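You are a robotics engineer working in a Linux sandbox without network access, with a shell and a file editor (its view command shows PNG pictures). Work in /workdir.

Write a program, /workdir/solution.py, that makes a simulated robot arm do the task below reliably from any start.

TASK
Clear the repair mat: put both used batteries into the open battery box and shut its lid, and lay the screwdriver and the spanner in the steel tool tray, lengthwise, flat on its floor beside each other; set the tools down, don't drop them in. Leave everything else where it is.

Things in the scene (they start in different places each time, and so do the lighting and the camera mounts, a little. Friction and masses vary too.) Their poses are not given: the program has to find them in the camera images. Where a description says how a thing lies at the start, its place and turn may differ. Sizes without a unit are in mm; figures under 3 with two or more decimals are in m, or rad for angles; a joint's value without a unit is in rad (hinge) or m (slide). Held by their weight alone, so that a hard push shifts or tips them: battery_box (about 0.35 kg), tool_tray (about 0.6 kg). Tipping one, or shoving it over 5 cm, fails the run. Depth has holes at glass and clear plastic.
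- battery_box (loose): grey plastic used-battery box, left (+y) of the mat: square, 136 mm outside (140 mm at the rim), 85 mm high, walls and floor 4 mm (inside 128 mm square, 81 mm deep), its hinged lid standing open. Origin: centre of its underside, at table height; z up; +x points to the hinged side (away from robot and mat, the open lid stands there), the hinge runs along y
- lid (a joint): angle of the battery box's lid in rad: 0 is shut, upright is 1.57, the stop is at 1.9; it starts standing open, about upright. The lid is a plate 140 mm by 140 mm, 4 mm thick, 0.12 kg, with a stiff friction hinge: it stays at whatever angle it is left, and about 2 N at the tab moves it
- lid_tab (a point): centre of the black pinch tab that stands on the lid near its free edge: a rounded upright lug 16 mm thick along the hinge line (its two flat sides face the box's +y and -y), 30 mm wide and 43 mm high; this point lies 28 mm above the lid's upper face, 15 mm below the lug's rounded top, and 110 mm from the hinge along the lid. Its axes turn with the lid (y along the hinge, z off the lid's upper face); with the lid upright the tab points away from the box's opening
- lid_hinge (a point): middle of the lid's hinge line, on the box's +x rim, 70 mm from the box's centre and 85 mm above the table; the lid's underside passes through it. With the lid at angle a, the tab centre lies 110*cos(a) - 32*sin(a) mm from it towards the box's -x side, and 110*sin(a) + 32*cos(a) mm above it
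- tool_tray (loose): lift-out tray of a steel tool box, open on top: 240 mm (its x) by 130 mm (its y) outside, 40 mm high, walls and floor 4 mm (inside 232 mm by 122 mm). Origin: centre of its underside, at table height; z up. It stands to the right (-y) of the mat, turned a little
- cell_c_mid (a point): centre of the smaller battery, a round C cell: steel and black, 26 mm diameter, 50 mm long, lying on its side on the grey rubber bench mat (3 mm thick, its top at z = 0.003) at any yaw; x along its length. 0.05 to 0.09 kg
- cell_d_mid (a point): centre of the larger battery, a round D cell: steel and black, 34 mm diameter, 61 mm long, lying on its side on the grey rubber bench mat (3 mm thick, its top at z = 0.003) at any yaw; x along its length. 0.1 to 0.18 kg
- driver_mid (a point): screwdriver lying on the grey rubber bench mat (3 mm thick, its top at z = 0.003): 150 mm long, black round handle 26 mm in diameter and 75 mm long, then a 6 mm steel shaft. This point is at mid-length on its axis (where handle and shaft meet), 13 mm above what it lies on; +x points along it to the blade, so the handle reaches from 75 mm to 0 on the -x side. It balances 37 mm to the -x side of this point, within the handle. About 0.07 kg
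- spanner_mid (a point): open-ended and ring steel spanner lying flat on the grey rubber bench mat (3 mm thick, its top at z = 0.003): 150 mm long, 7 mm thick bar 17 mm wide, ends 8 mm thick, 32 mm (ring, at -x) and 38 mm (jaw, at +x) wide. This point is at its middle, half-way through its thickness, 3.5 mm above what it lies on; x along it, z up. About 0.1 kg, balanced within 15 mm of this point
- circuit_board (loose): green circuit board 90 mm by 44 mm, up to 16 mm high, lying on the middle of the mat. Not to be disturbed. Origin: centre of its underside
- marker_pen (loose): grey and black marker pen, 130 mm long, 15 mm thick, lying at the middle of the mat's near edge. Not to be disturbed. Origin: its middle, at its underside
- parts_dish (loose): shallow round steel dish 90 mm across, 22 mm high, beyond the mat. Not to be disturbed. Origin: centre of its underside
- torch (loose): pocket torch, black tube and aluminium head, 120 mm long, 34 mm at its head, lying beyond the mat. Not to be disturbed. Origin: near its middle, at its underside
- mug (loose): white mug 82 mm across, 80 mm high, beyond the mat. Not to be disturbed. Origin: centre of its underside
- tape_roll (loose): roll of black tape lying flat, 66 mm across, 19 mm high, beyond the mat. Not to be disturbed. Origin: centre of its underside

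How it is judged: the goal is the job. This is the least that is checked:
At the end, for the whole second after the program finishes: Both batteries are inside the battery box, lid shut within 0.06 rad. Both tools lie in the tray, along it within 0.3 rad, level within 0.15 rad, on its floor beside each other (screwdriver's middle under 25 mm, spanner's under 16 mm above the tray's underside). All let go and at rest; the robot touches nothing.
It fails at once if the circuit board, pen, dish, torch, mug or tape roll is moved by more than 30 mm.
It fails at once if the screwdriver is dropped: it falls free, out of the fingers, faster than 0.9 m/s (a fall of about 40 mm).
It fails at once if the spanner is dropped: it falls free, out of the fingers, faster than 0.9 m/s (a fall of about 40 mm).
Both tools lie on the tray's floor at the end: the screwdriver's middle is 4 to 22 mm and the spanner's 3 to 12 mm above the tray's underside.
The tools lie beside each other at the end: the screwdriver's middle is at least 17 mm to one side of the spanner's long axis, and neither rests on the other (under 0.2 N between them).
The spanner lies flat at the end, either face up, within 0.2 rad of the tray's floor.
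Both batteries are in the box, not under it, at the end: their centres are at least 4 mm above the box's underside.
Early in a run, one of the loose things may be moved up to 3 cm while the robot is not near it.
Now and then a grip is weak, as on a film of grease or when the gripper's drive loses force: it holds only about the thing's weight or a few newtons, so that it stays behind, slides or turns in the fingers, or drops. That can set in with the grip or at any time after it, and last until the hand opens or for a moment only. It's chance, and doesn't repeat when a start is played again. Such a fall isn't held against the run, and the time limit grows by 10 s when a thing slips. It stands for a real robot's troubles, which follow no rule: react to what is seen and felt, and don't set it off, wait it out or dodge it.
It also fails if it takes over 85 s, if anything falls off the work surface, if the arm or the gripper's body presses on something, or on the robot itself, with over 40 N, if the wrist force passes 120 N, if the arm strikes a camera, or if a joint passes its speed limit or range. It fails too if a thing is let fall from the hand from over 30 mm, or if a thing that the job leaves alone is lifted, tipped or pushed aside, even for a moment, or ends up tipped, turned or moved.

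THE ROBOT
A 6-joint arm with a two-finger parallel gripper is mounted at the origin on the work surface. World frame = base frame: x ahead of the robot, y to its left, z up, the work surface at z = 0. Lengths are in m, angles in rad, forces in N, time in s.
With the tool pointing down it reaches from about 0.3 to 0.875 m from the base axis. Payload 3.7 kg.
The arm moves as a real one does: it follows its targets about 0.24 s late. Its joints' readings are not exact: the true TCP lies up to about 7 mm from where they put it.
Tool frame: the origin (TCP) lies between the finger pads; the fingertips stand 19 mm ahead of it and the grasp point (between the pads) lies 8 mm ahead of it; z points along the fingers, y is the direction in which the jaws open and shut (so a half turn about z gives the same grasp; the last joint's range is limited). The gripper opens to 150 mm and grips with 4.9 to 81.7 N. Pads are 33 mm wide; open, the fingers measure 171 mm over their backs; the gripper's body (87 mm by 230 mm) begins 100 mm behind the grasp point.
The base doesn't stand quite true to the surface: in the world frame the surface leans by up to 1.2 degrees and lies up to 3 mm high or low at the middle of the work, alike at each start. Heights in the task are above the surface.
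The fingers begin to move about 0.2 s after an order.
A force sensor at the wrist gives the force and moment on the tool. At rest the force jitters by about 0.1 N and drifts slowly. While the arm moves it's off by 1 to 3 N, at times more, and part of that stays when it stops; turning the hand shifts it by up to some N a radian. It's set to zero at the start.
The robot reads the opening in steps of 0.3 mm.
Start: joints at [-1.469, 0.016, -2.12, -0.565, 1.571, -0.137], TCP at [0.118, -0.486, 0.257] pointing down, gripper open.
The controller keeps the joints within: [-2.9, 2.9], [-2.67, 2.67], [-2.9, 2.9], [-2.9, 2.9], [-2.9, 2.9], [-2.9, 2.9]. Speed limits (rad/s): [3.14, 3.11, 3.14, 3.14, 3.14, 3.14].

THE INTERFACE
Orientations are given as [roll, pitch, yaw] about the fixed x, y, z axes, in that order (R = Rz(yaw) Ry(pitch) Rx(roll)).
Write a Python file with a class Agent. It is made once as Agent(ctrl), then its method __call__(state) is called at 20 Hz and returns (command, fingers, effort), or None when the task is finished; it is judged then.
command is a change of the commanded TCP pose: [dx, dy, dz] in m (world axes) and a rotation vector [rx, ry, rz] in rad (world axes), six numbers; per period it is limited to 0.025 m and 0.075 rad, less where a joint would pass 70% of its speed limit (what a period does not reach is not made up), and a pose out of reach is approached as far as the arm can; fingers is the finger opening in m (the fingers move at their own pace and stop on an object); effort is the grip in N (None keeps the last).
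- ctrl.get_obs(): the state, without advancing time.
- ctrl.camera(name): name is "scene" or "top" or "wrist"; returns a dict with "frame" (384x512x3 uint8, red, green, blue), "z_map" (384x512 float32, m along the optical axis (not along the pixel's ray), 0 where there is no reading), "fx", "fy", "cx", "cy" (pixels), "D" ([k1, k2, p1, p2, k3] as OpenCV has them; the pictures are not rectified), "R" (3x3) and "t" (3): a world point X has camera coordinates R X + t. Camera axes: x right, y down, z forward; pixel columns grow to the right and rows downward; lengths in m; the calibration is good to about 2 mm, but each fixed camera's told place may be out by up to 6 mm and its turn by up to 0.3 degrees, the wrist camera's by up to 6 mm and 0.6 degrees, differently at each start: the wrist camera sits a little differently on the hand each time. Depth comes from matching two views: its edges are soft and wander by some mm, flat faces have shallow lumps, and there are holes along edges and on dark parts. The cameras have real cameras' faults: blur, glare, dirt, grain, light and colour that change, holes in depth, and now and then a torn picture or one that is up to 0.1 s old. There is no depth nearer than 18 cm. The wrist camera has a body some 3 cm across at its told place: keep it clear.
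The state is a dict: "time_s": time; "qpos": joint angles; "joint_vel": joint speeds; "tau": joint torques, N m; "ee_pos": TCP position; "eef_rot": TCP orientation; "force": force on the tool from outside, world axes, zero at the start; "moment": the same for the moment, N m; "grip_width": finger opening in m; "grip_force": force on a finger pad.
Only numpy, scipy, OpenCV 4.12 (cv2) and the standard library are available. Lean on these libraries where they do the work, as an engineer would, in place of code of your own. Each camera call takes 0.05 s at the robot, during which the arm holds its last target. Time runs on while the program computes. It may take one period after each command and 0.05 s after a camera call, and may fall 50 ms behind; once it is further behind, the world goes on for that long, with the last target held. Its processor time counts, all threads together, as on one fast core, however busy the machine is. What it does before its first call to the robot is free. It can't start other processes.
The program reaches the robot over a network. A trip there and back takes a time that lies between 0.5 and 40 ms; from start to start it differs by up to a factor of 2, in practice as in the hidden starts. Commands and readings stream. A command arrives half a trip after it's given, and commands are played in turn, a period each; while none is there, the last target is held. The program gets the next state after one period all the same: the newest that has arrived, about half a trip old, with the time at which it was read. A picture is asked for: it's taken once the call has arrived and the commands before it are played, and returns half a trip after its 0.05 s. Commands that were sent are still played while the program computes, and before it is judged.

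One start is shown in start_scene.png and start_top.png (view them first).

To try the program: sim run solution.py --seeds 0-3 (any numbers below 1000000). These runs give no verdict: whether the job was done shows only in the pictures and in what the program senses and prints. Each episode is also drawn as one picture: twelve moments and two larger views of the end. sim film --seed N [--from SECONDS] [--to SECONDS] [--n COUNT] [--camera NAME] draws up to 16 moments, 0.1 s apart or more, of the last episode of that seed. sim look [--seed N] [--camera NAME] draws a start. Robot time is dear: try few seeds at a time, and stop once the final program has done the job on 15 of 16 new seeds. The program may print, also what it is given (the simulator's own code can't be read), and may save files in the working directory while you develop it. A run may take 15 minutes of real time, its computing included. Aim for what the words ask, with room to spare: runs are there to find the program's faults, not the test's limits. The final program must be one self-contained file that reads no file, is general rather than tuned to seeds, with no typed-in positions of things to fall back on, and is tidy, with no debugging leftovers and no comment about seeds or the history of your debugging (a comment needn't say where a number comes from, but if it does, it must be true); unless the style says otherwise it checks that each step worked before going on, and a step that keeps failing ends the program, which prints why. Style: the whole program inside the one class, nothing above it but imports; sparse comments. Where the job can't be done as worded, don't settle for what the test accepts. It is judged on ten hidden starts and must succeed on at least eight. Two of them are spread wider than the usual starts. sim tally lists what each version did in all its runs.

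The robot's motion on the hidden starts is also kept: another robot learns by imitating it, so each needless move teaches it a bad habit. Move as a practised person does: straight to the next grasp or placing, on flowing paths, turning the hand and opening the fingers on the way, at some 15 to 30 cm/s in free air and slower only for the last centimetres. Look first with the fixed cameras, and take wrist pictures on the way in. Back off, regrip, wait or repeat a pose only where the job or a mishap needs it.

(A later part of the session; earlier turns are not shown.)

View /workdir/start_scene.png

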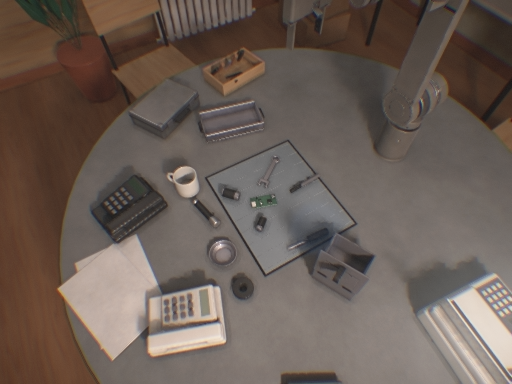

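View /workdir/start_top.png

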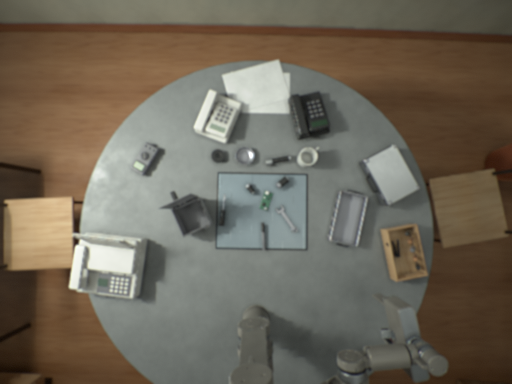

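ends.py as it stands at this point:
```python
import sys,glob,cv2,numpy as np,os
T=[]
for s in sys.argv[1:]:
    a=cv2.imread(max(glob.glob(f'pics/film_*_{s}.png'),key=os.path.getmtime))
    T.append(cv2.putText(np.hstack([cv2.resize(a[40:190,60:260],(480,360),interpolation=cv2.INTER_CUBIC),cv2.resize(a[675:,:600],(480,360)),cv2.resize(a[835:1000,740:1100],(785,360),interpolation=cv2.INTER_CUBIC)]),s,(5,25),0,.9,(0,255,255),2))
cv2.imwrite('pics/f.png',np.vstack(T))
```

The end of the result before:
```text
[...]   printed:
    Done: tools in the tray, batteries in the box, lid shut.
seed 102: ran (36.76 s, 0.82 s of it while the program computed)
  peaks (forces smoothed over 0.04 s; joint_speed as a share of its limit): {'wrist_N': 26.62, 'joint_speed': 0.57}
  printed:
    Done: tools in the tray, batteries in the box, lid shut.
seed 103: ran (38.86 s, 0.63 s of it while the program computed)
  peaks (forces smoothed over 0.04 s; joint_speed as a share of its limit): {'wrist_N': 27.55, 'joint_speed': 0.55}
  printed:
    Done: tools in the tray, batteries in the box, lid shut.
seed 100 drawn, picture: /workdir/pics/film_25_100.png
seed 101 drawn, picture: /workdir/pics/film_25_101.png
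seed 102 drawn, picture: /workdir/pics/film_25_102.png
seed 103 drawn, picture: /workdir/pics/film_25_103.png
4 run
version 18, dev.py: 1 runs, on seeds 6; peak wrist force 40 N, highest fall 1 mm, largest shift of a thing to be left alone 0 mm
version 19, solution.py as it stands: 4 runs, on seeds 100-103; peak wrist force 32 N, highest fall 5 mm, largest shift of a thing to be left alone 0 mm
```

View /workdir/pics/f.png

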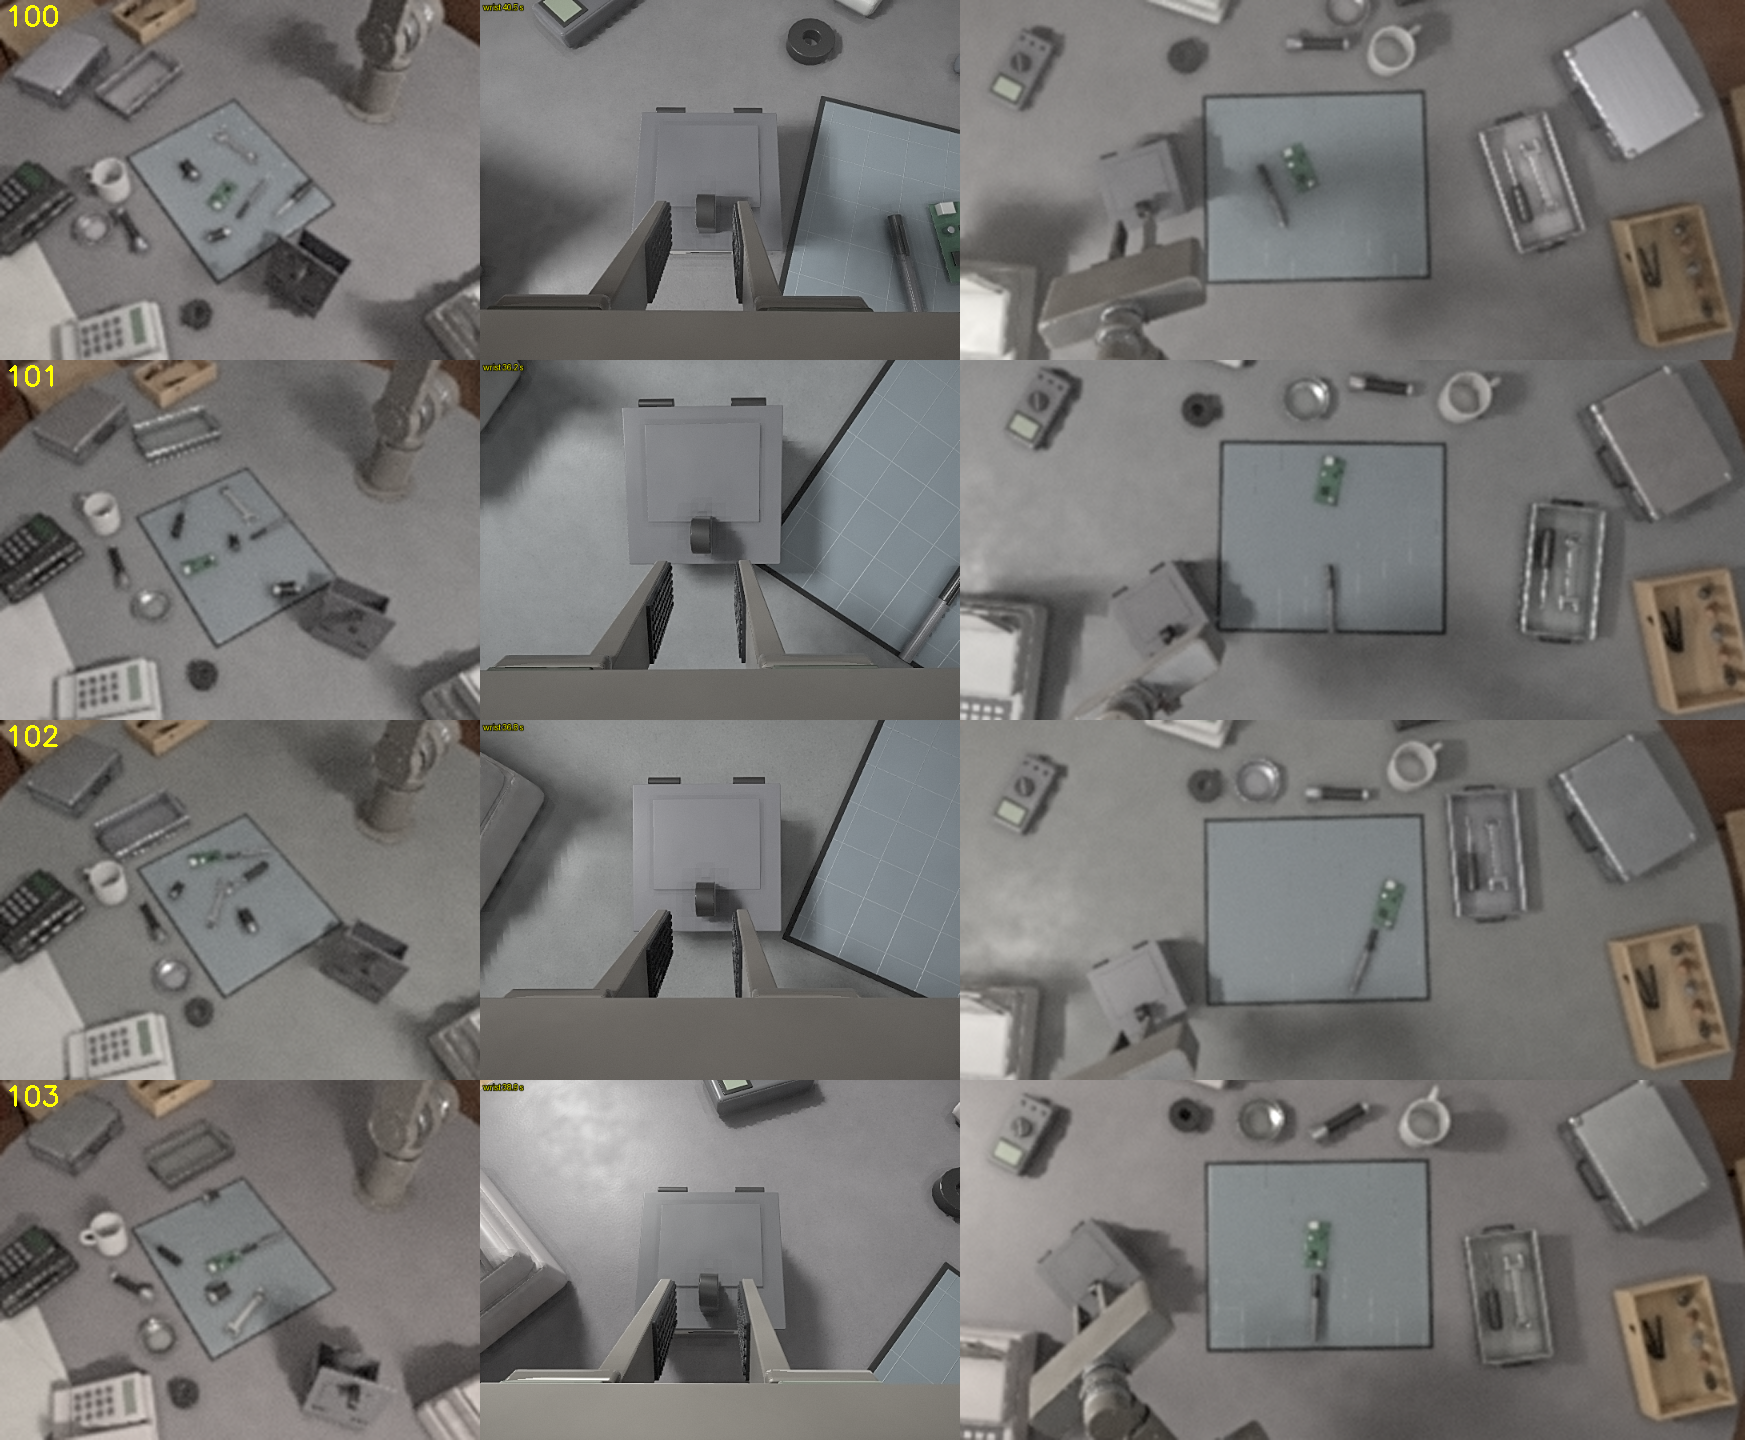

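```bash
cd /workdir; sim run solution.py --seeds 104-109 | grep -v drawn; python3 ends.py 104 105 106 107 108 109; sim tally | tail -1
```

View /workdir/pics/f.png

```text
seed 104: ran (41.78 s, 0.71 s of it while the program computed)
  peaks (forces smoothed over 0.04 s; joint_speed as a share of its limit): {'wrist_N': 28.37, 'joint_speed': 0.56}
  printed:
    27.6 s: cell_c slipped out, looking for it again
    Done: tools in the tray, batteries in the box, lid shut.
seed 105: ran (38.08 s, 0.72 s of it while the program computed)
  peaks (forces smoothed over 0.04 s; joint_speed as a share of its limit): {'wrist_N': 24.28, 'joint_speed': 0.57}
  printed:
    Done: tools in the tray, batteries in the box, lid shut.
seed 106: ran (37.28 s, 0.64 s of it while the program computed)
  peaks (forces smoothed over 0.04 s; joint_speed as a share of its limit): {'wrist_N': 25.56, 'joint_speed': 0.56}
  printed:
    Done: tools in the tray, batteries in the box, lid shut.
seed 107: ran (35.6 s, 0.63 s of it while the program computed)
  peaks (forces smoothed over 0.04 s; joint_speed as a share of its limit): {'wrist_N': 30.82, 'joint_speed': 0.57}
  printed:
    Done: tools in the tray, batteries in the box, lid shut.
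seed 108: ran (36.59 s, 0.63 s of it while the program computed)
  peaks (forces smoothed over 0.04 s; joint_speed as a share of its limit): {'wrist_N': 26.1, 'joint_speed': 0.56}
  printed:
    Done: tools in the tray, batteries in the box, lid shut.
seed 109: ran (35.64 s, 0.73 s of it while the program computed)
  peaks (forces smoothed over 0.04 s; joint_speed as a share of its limit): {'wrist_N': 20.33, 'joint_speed': 0.57}
  printed:
    Done: tools in the tray, batteries in the box, lid shut.
6 run
version 19, solution.py as it stands: 10 runs, on seeds 100-109; peak wrist force 32 N, highest fall 5 mm, largest shift of a thing to be left alone 0 mm
```

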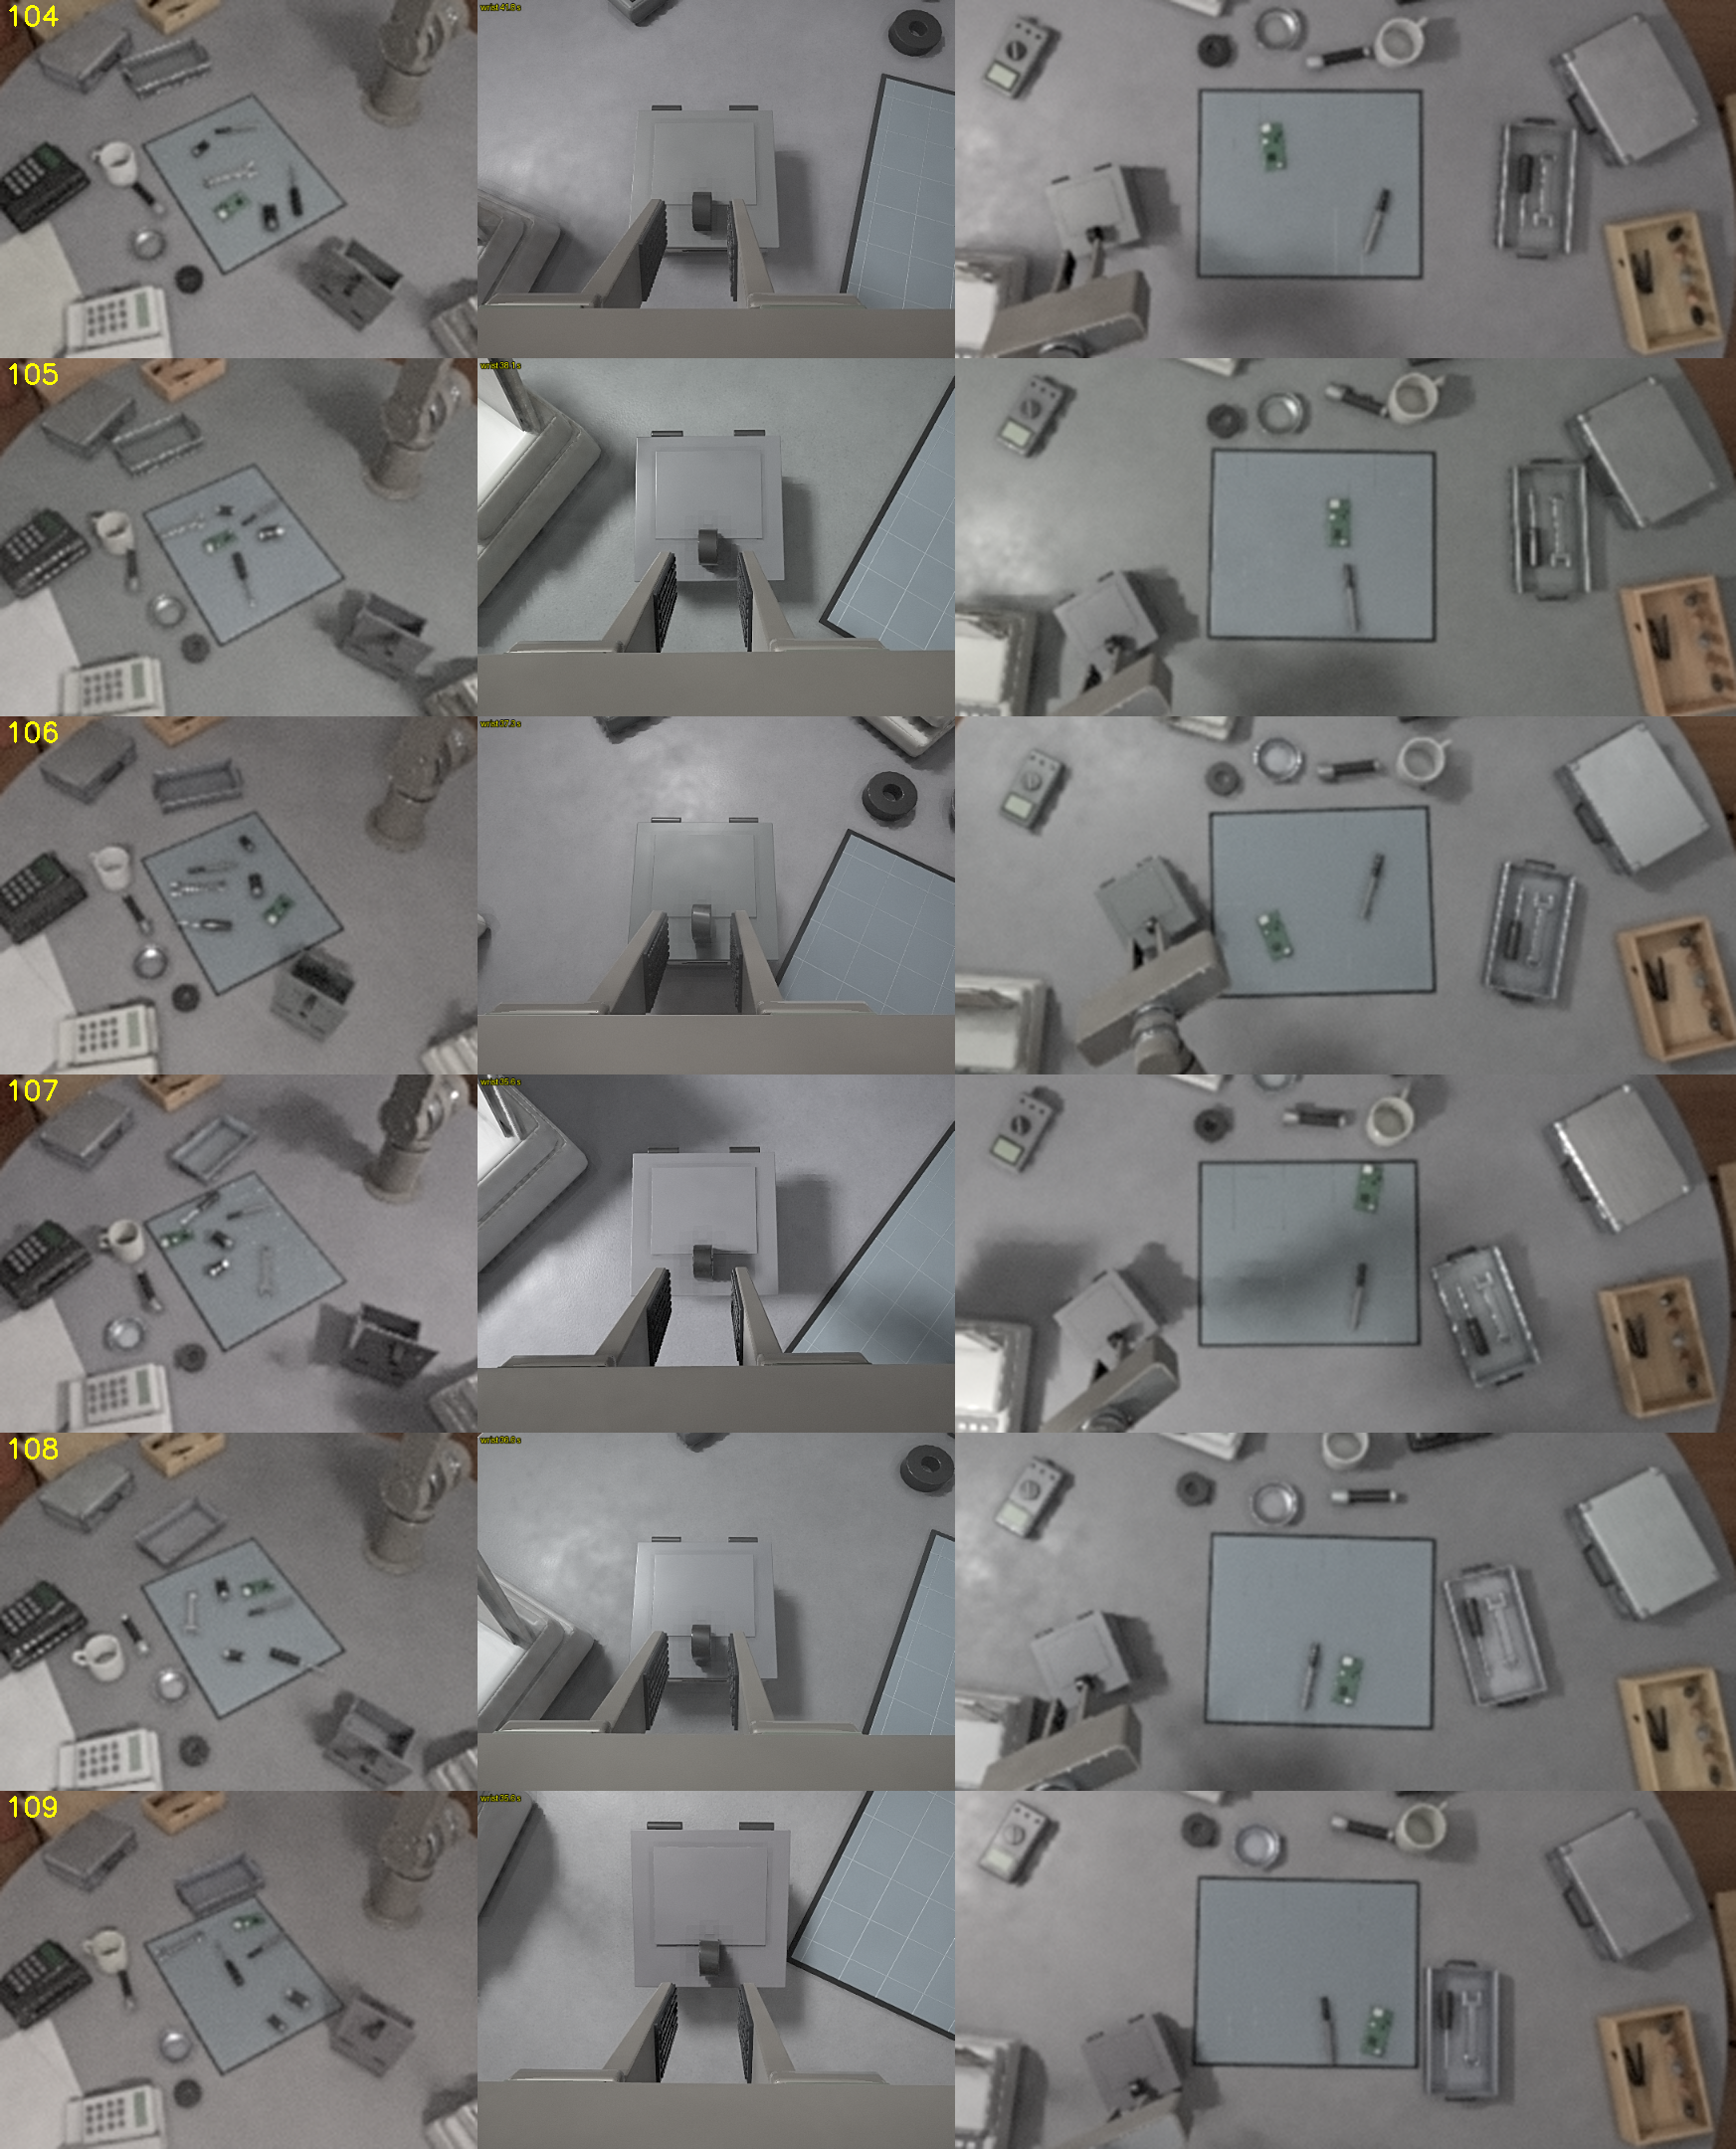

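```bash
cd /workdir; sim run solution.py --seeds 110-115 | grep -v drawn; python3 ends.py 110 111 112 113 114 115; sim tally | tail -1; head -10 solution.py; grep -nE "open\(|pickle|seed [0-9]" solution.py
```

View /workdir/pics/f.png

```text
seed 110: ran (38.07 s, 0.65 s of it while the program computed)
  peaks (forces smoothed over 0.04 s; joint_speed as a share of its limit): {'wrist_N': 20.8, 'joint_speed': 0.57}
  printed:
    Done: tools in the tray, batteries in the box, lid shut.
seed 111: ran (35.7 s, 0.63 s of it while the program computed)
  peaks (forces smoothed over 0.04 s; joint_speed as a share of its limit): {'wrist_N': 31.35, 'joint_speed': 0.57}
  printed:
    Done: tools in the tray, batteries in the box, lid shut.
seed 112: ran (40.12 s, 0.7 s of it while the program computed)
  peaks (forces smoothed over 0.04 s; joint_speed as a share of its limit): {'wrist_N': 27.98, 'joint_speed': 0.56}
  printed:
    Done: tools in the tray, batteries in the box, lid shut.
seed 113: ran (43.37 s, 0.77 s of it while the program computed)
  peaks (forces smoothed over 0.04 s; joint_speed as a share of its limit): {'wrist_N': 25.77, 'joint_speed': 0.57}
  printed:
    28.6 s: cell_c was not recognised, looking for it again
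    Done: tools in the tray, batteries in the box, lid shut.
seed 114: ran (37.1 s, 0.62 s of it while the program computed)
  peaks (forces smoothed over 0.04 s; joint_speed as a share of its limit): {'wrist_N': 25.11, 'joint_speed': 0.61}
  printed:
    Done: tools in the tray, batteries in the box, lid shut.
seed 115: ran (41.08 s, 0.76 s of it while the program computed)
  peaks (forces smoothed over 0.04 s; joint_speed as a share of its limit): {'wrist_N': 33.62, 'joint_speed': 0.57}
  printed:
    12.6 s: driver slipped out, looking for it again
    Done: tools in the tray, batteries in the box, lid shut.
6 run
version 19, solution.py as it stands: 16 runs, on seeds 100-115; peak wrist force 34 N, highest fall 5 mm, largest shift of a thing to be left alone 0 mm
import itertools

import cv2
import numpy as np
from scipy import ndimage
from scipy.spatial.transform import Rotation


class Agent:
    """Clears the repair mat: tools into the tray, cells into the box, lid shut.
```

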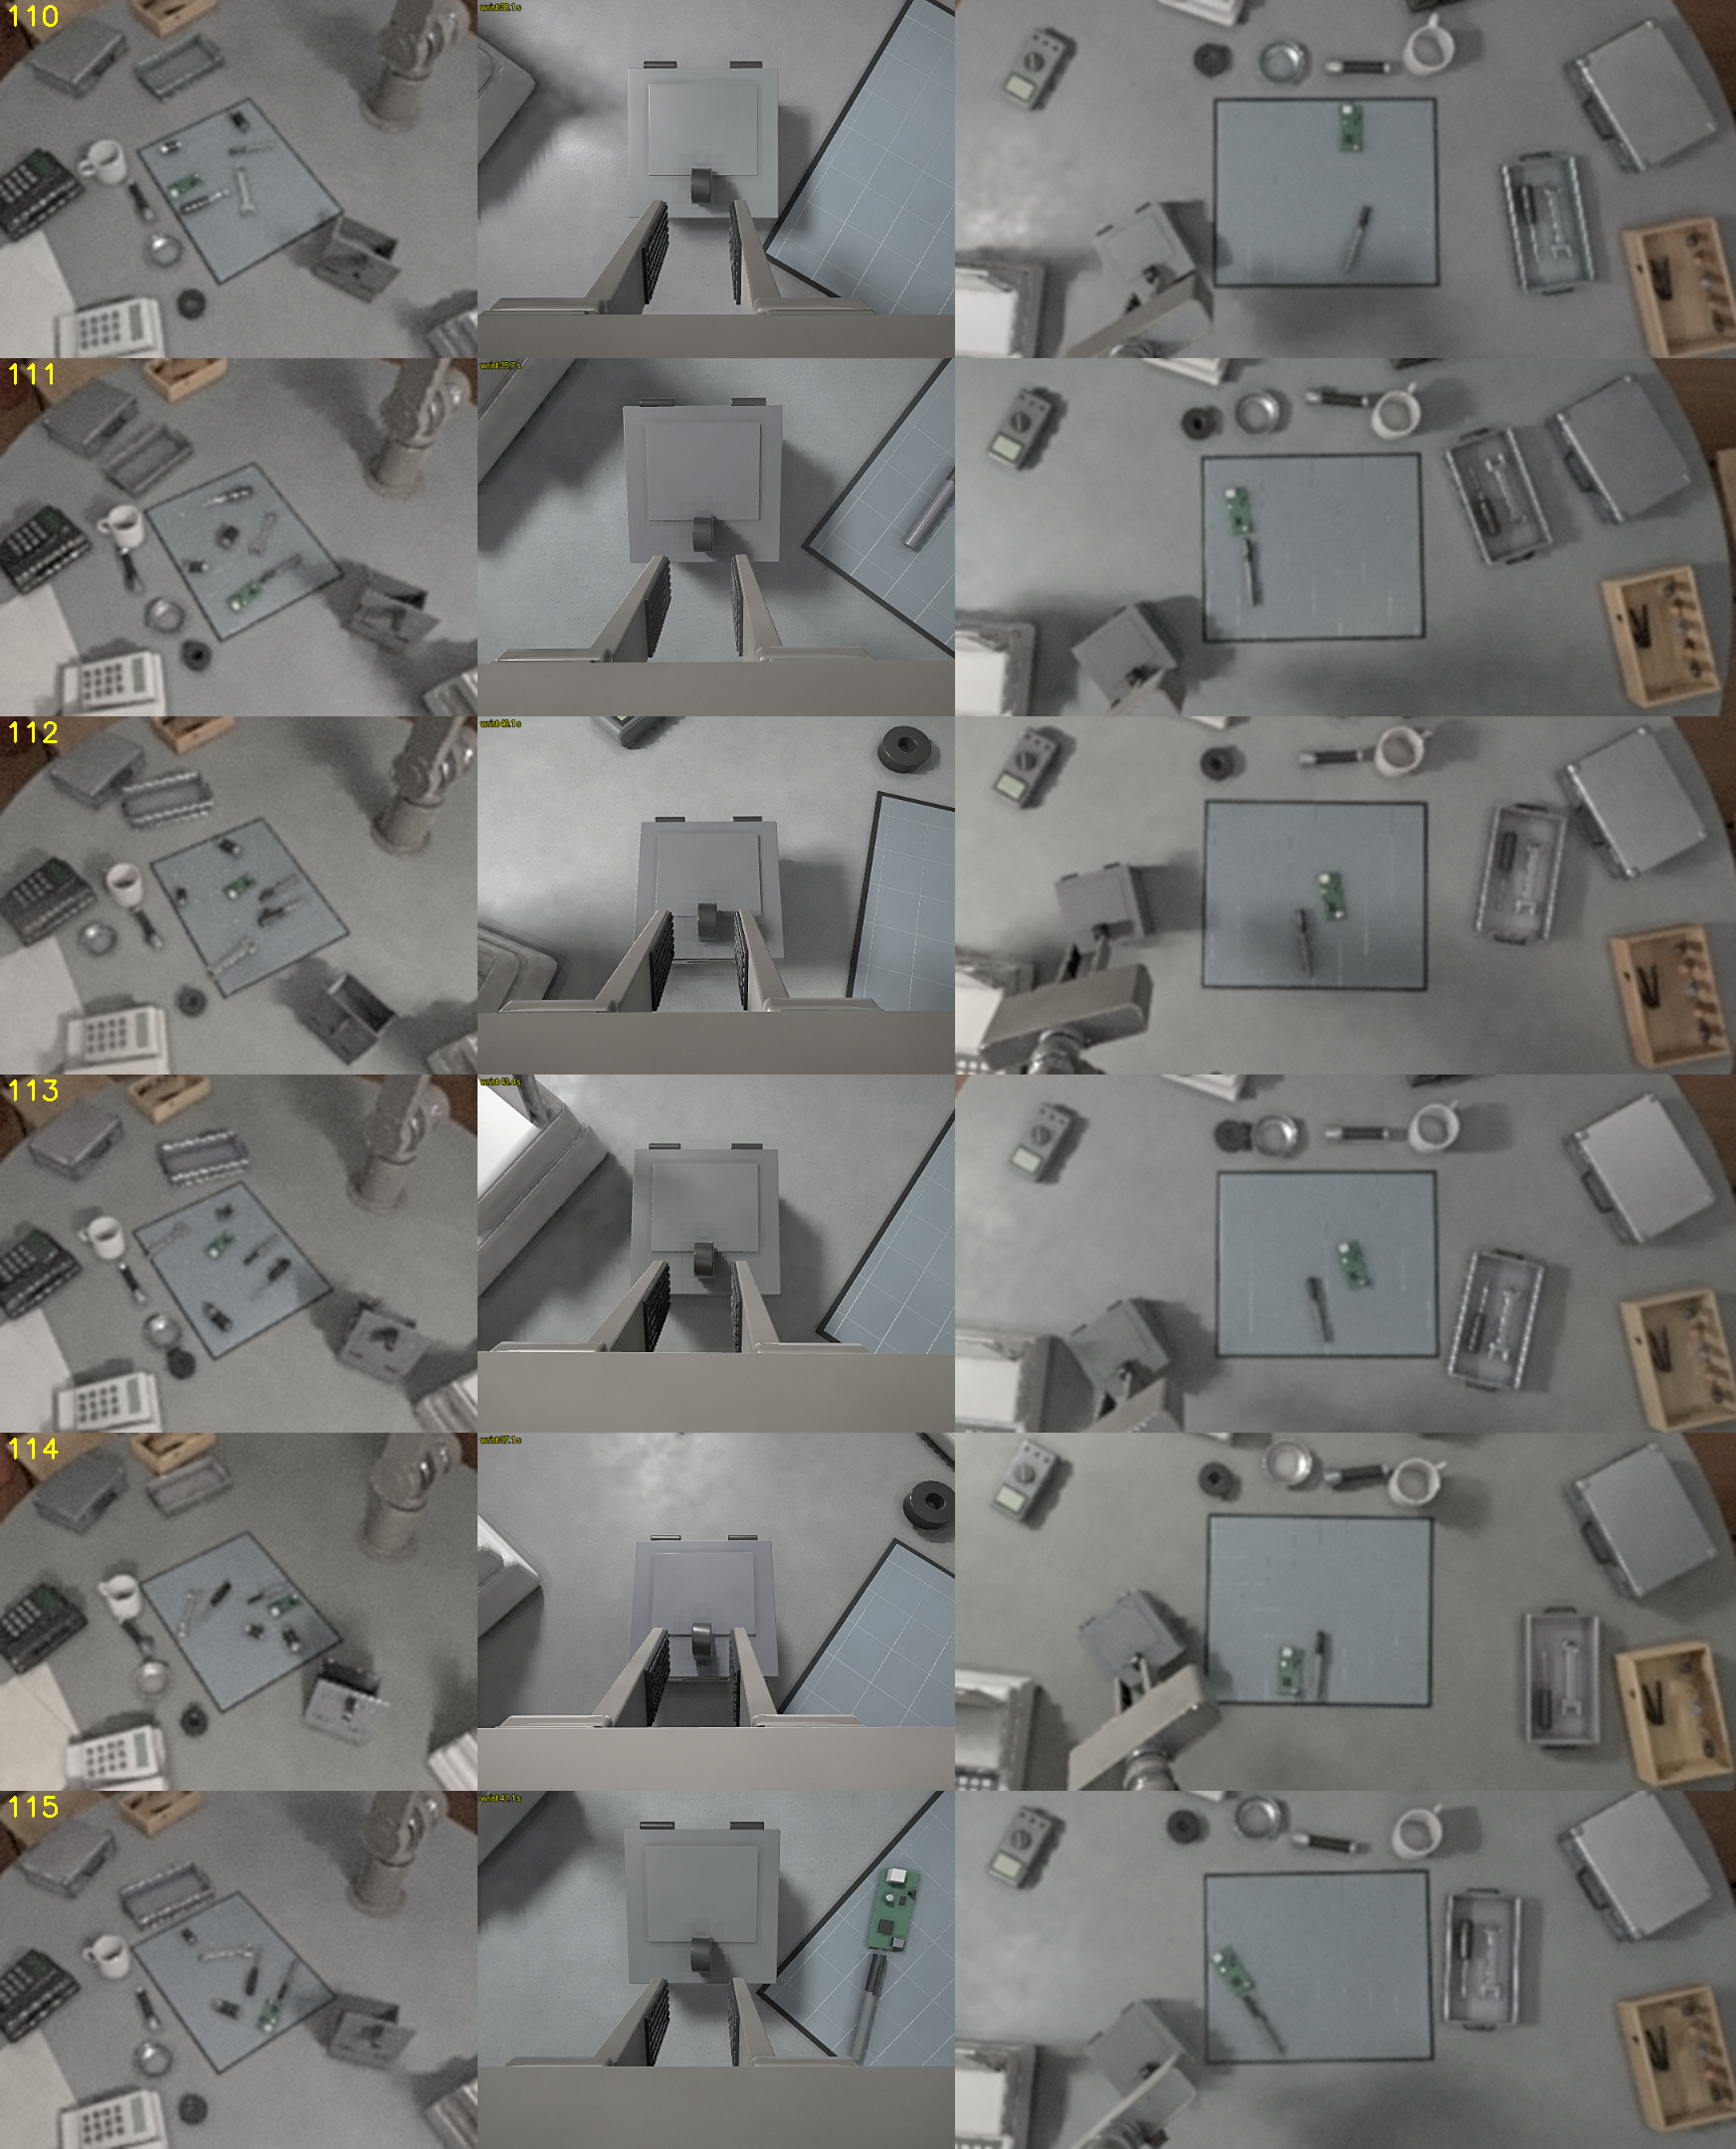

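```bash
cd /workdir; sim film --seed 113 --from 25.5 --to 31.5 --n 12 --camera wrist; cp "$(ls -t pics/*.png | head -1)" pics/f.png
```

View /workdir/pics/f.png

```text
picture: /workdir/pics/part_0_113.png
```

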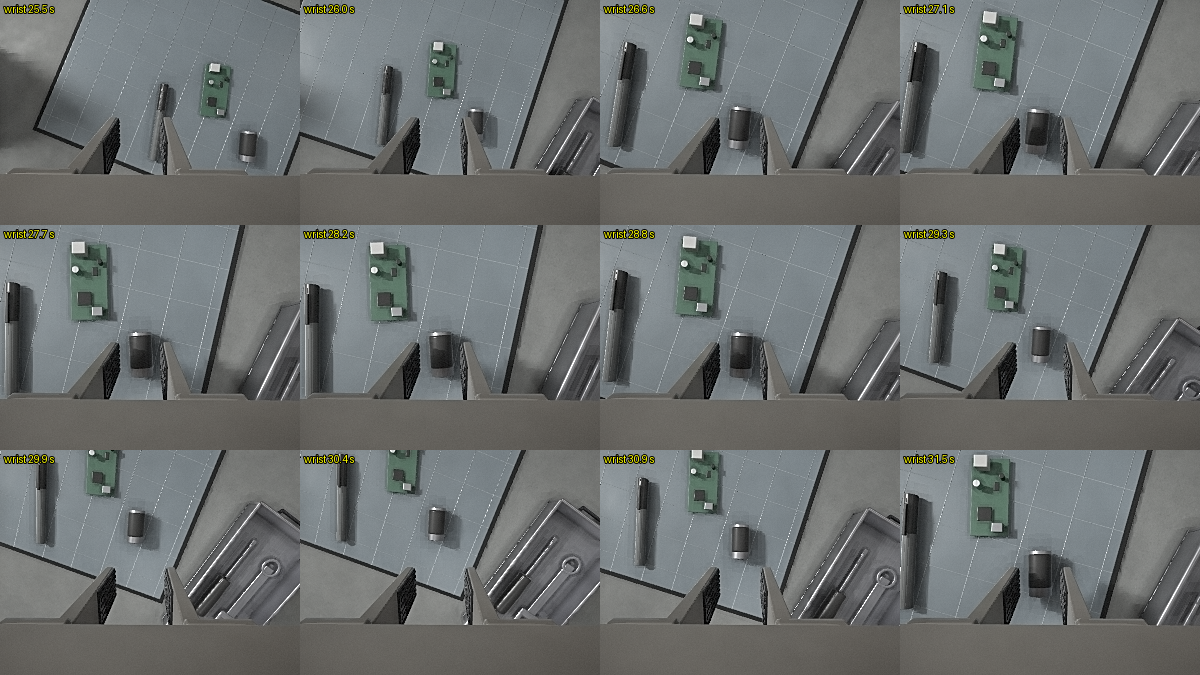

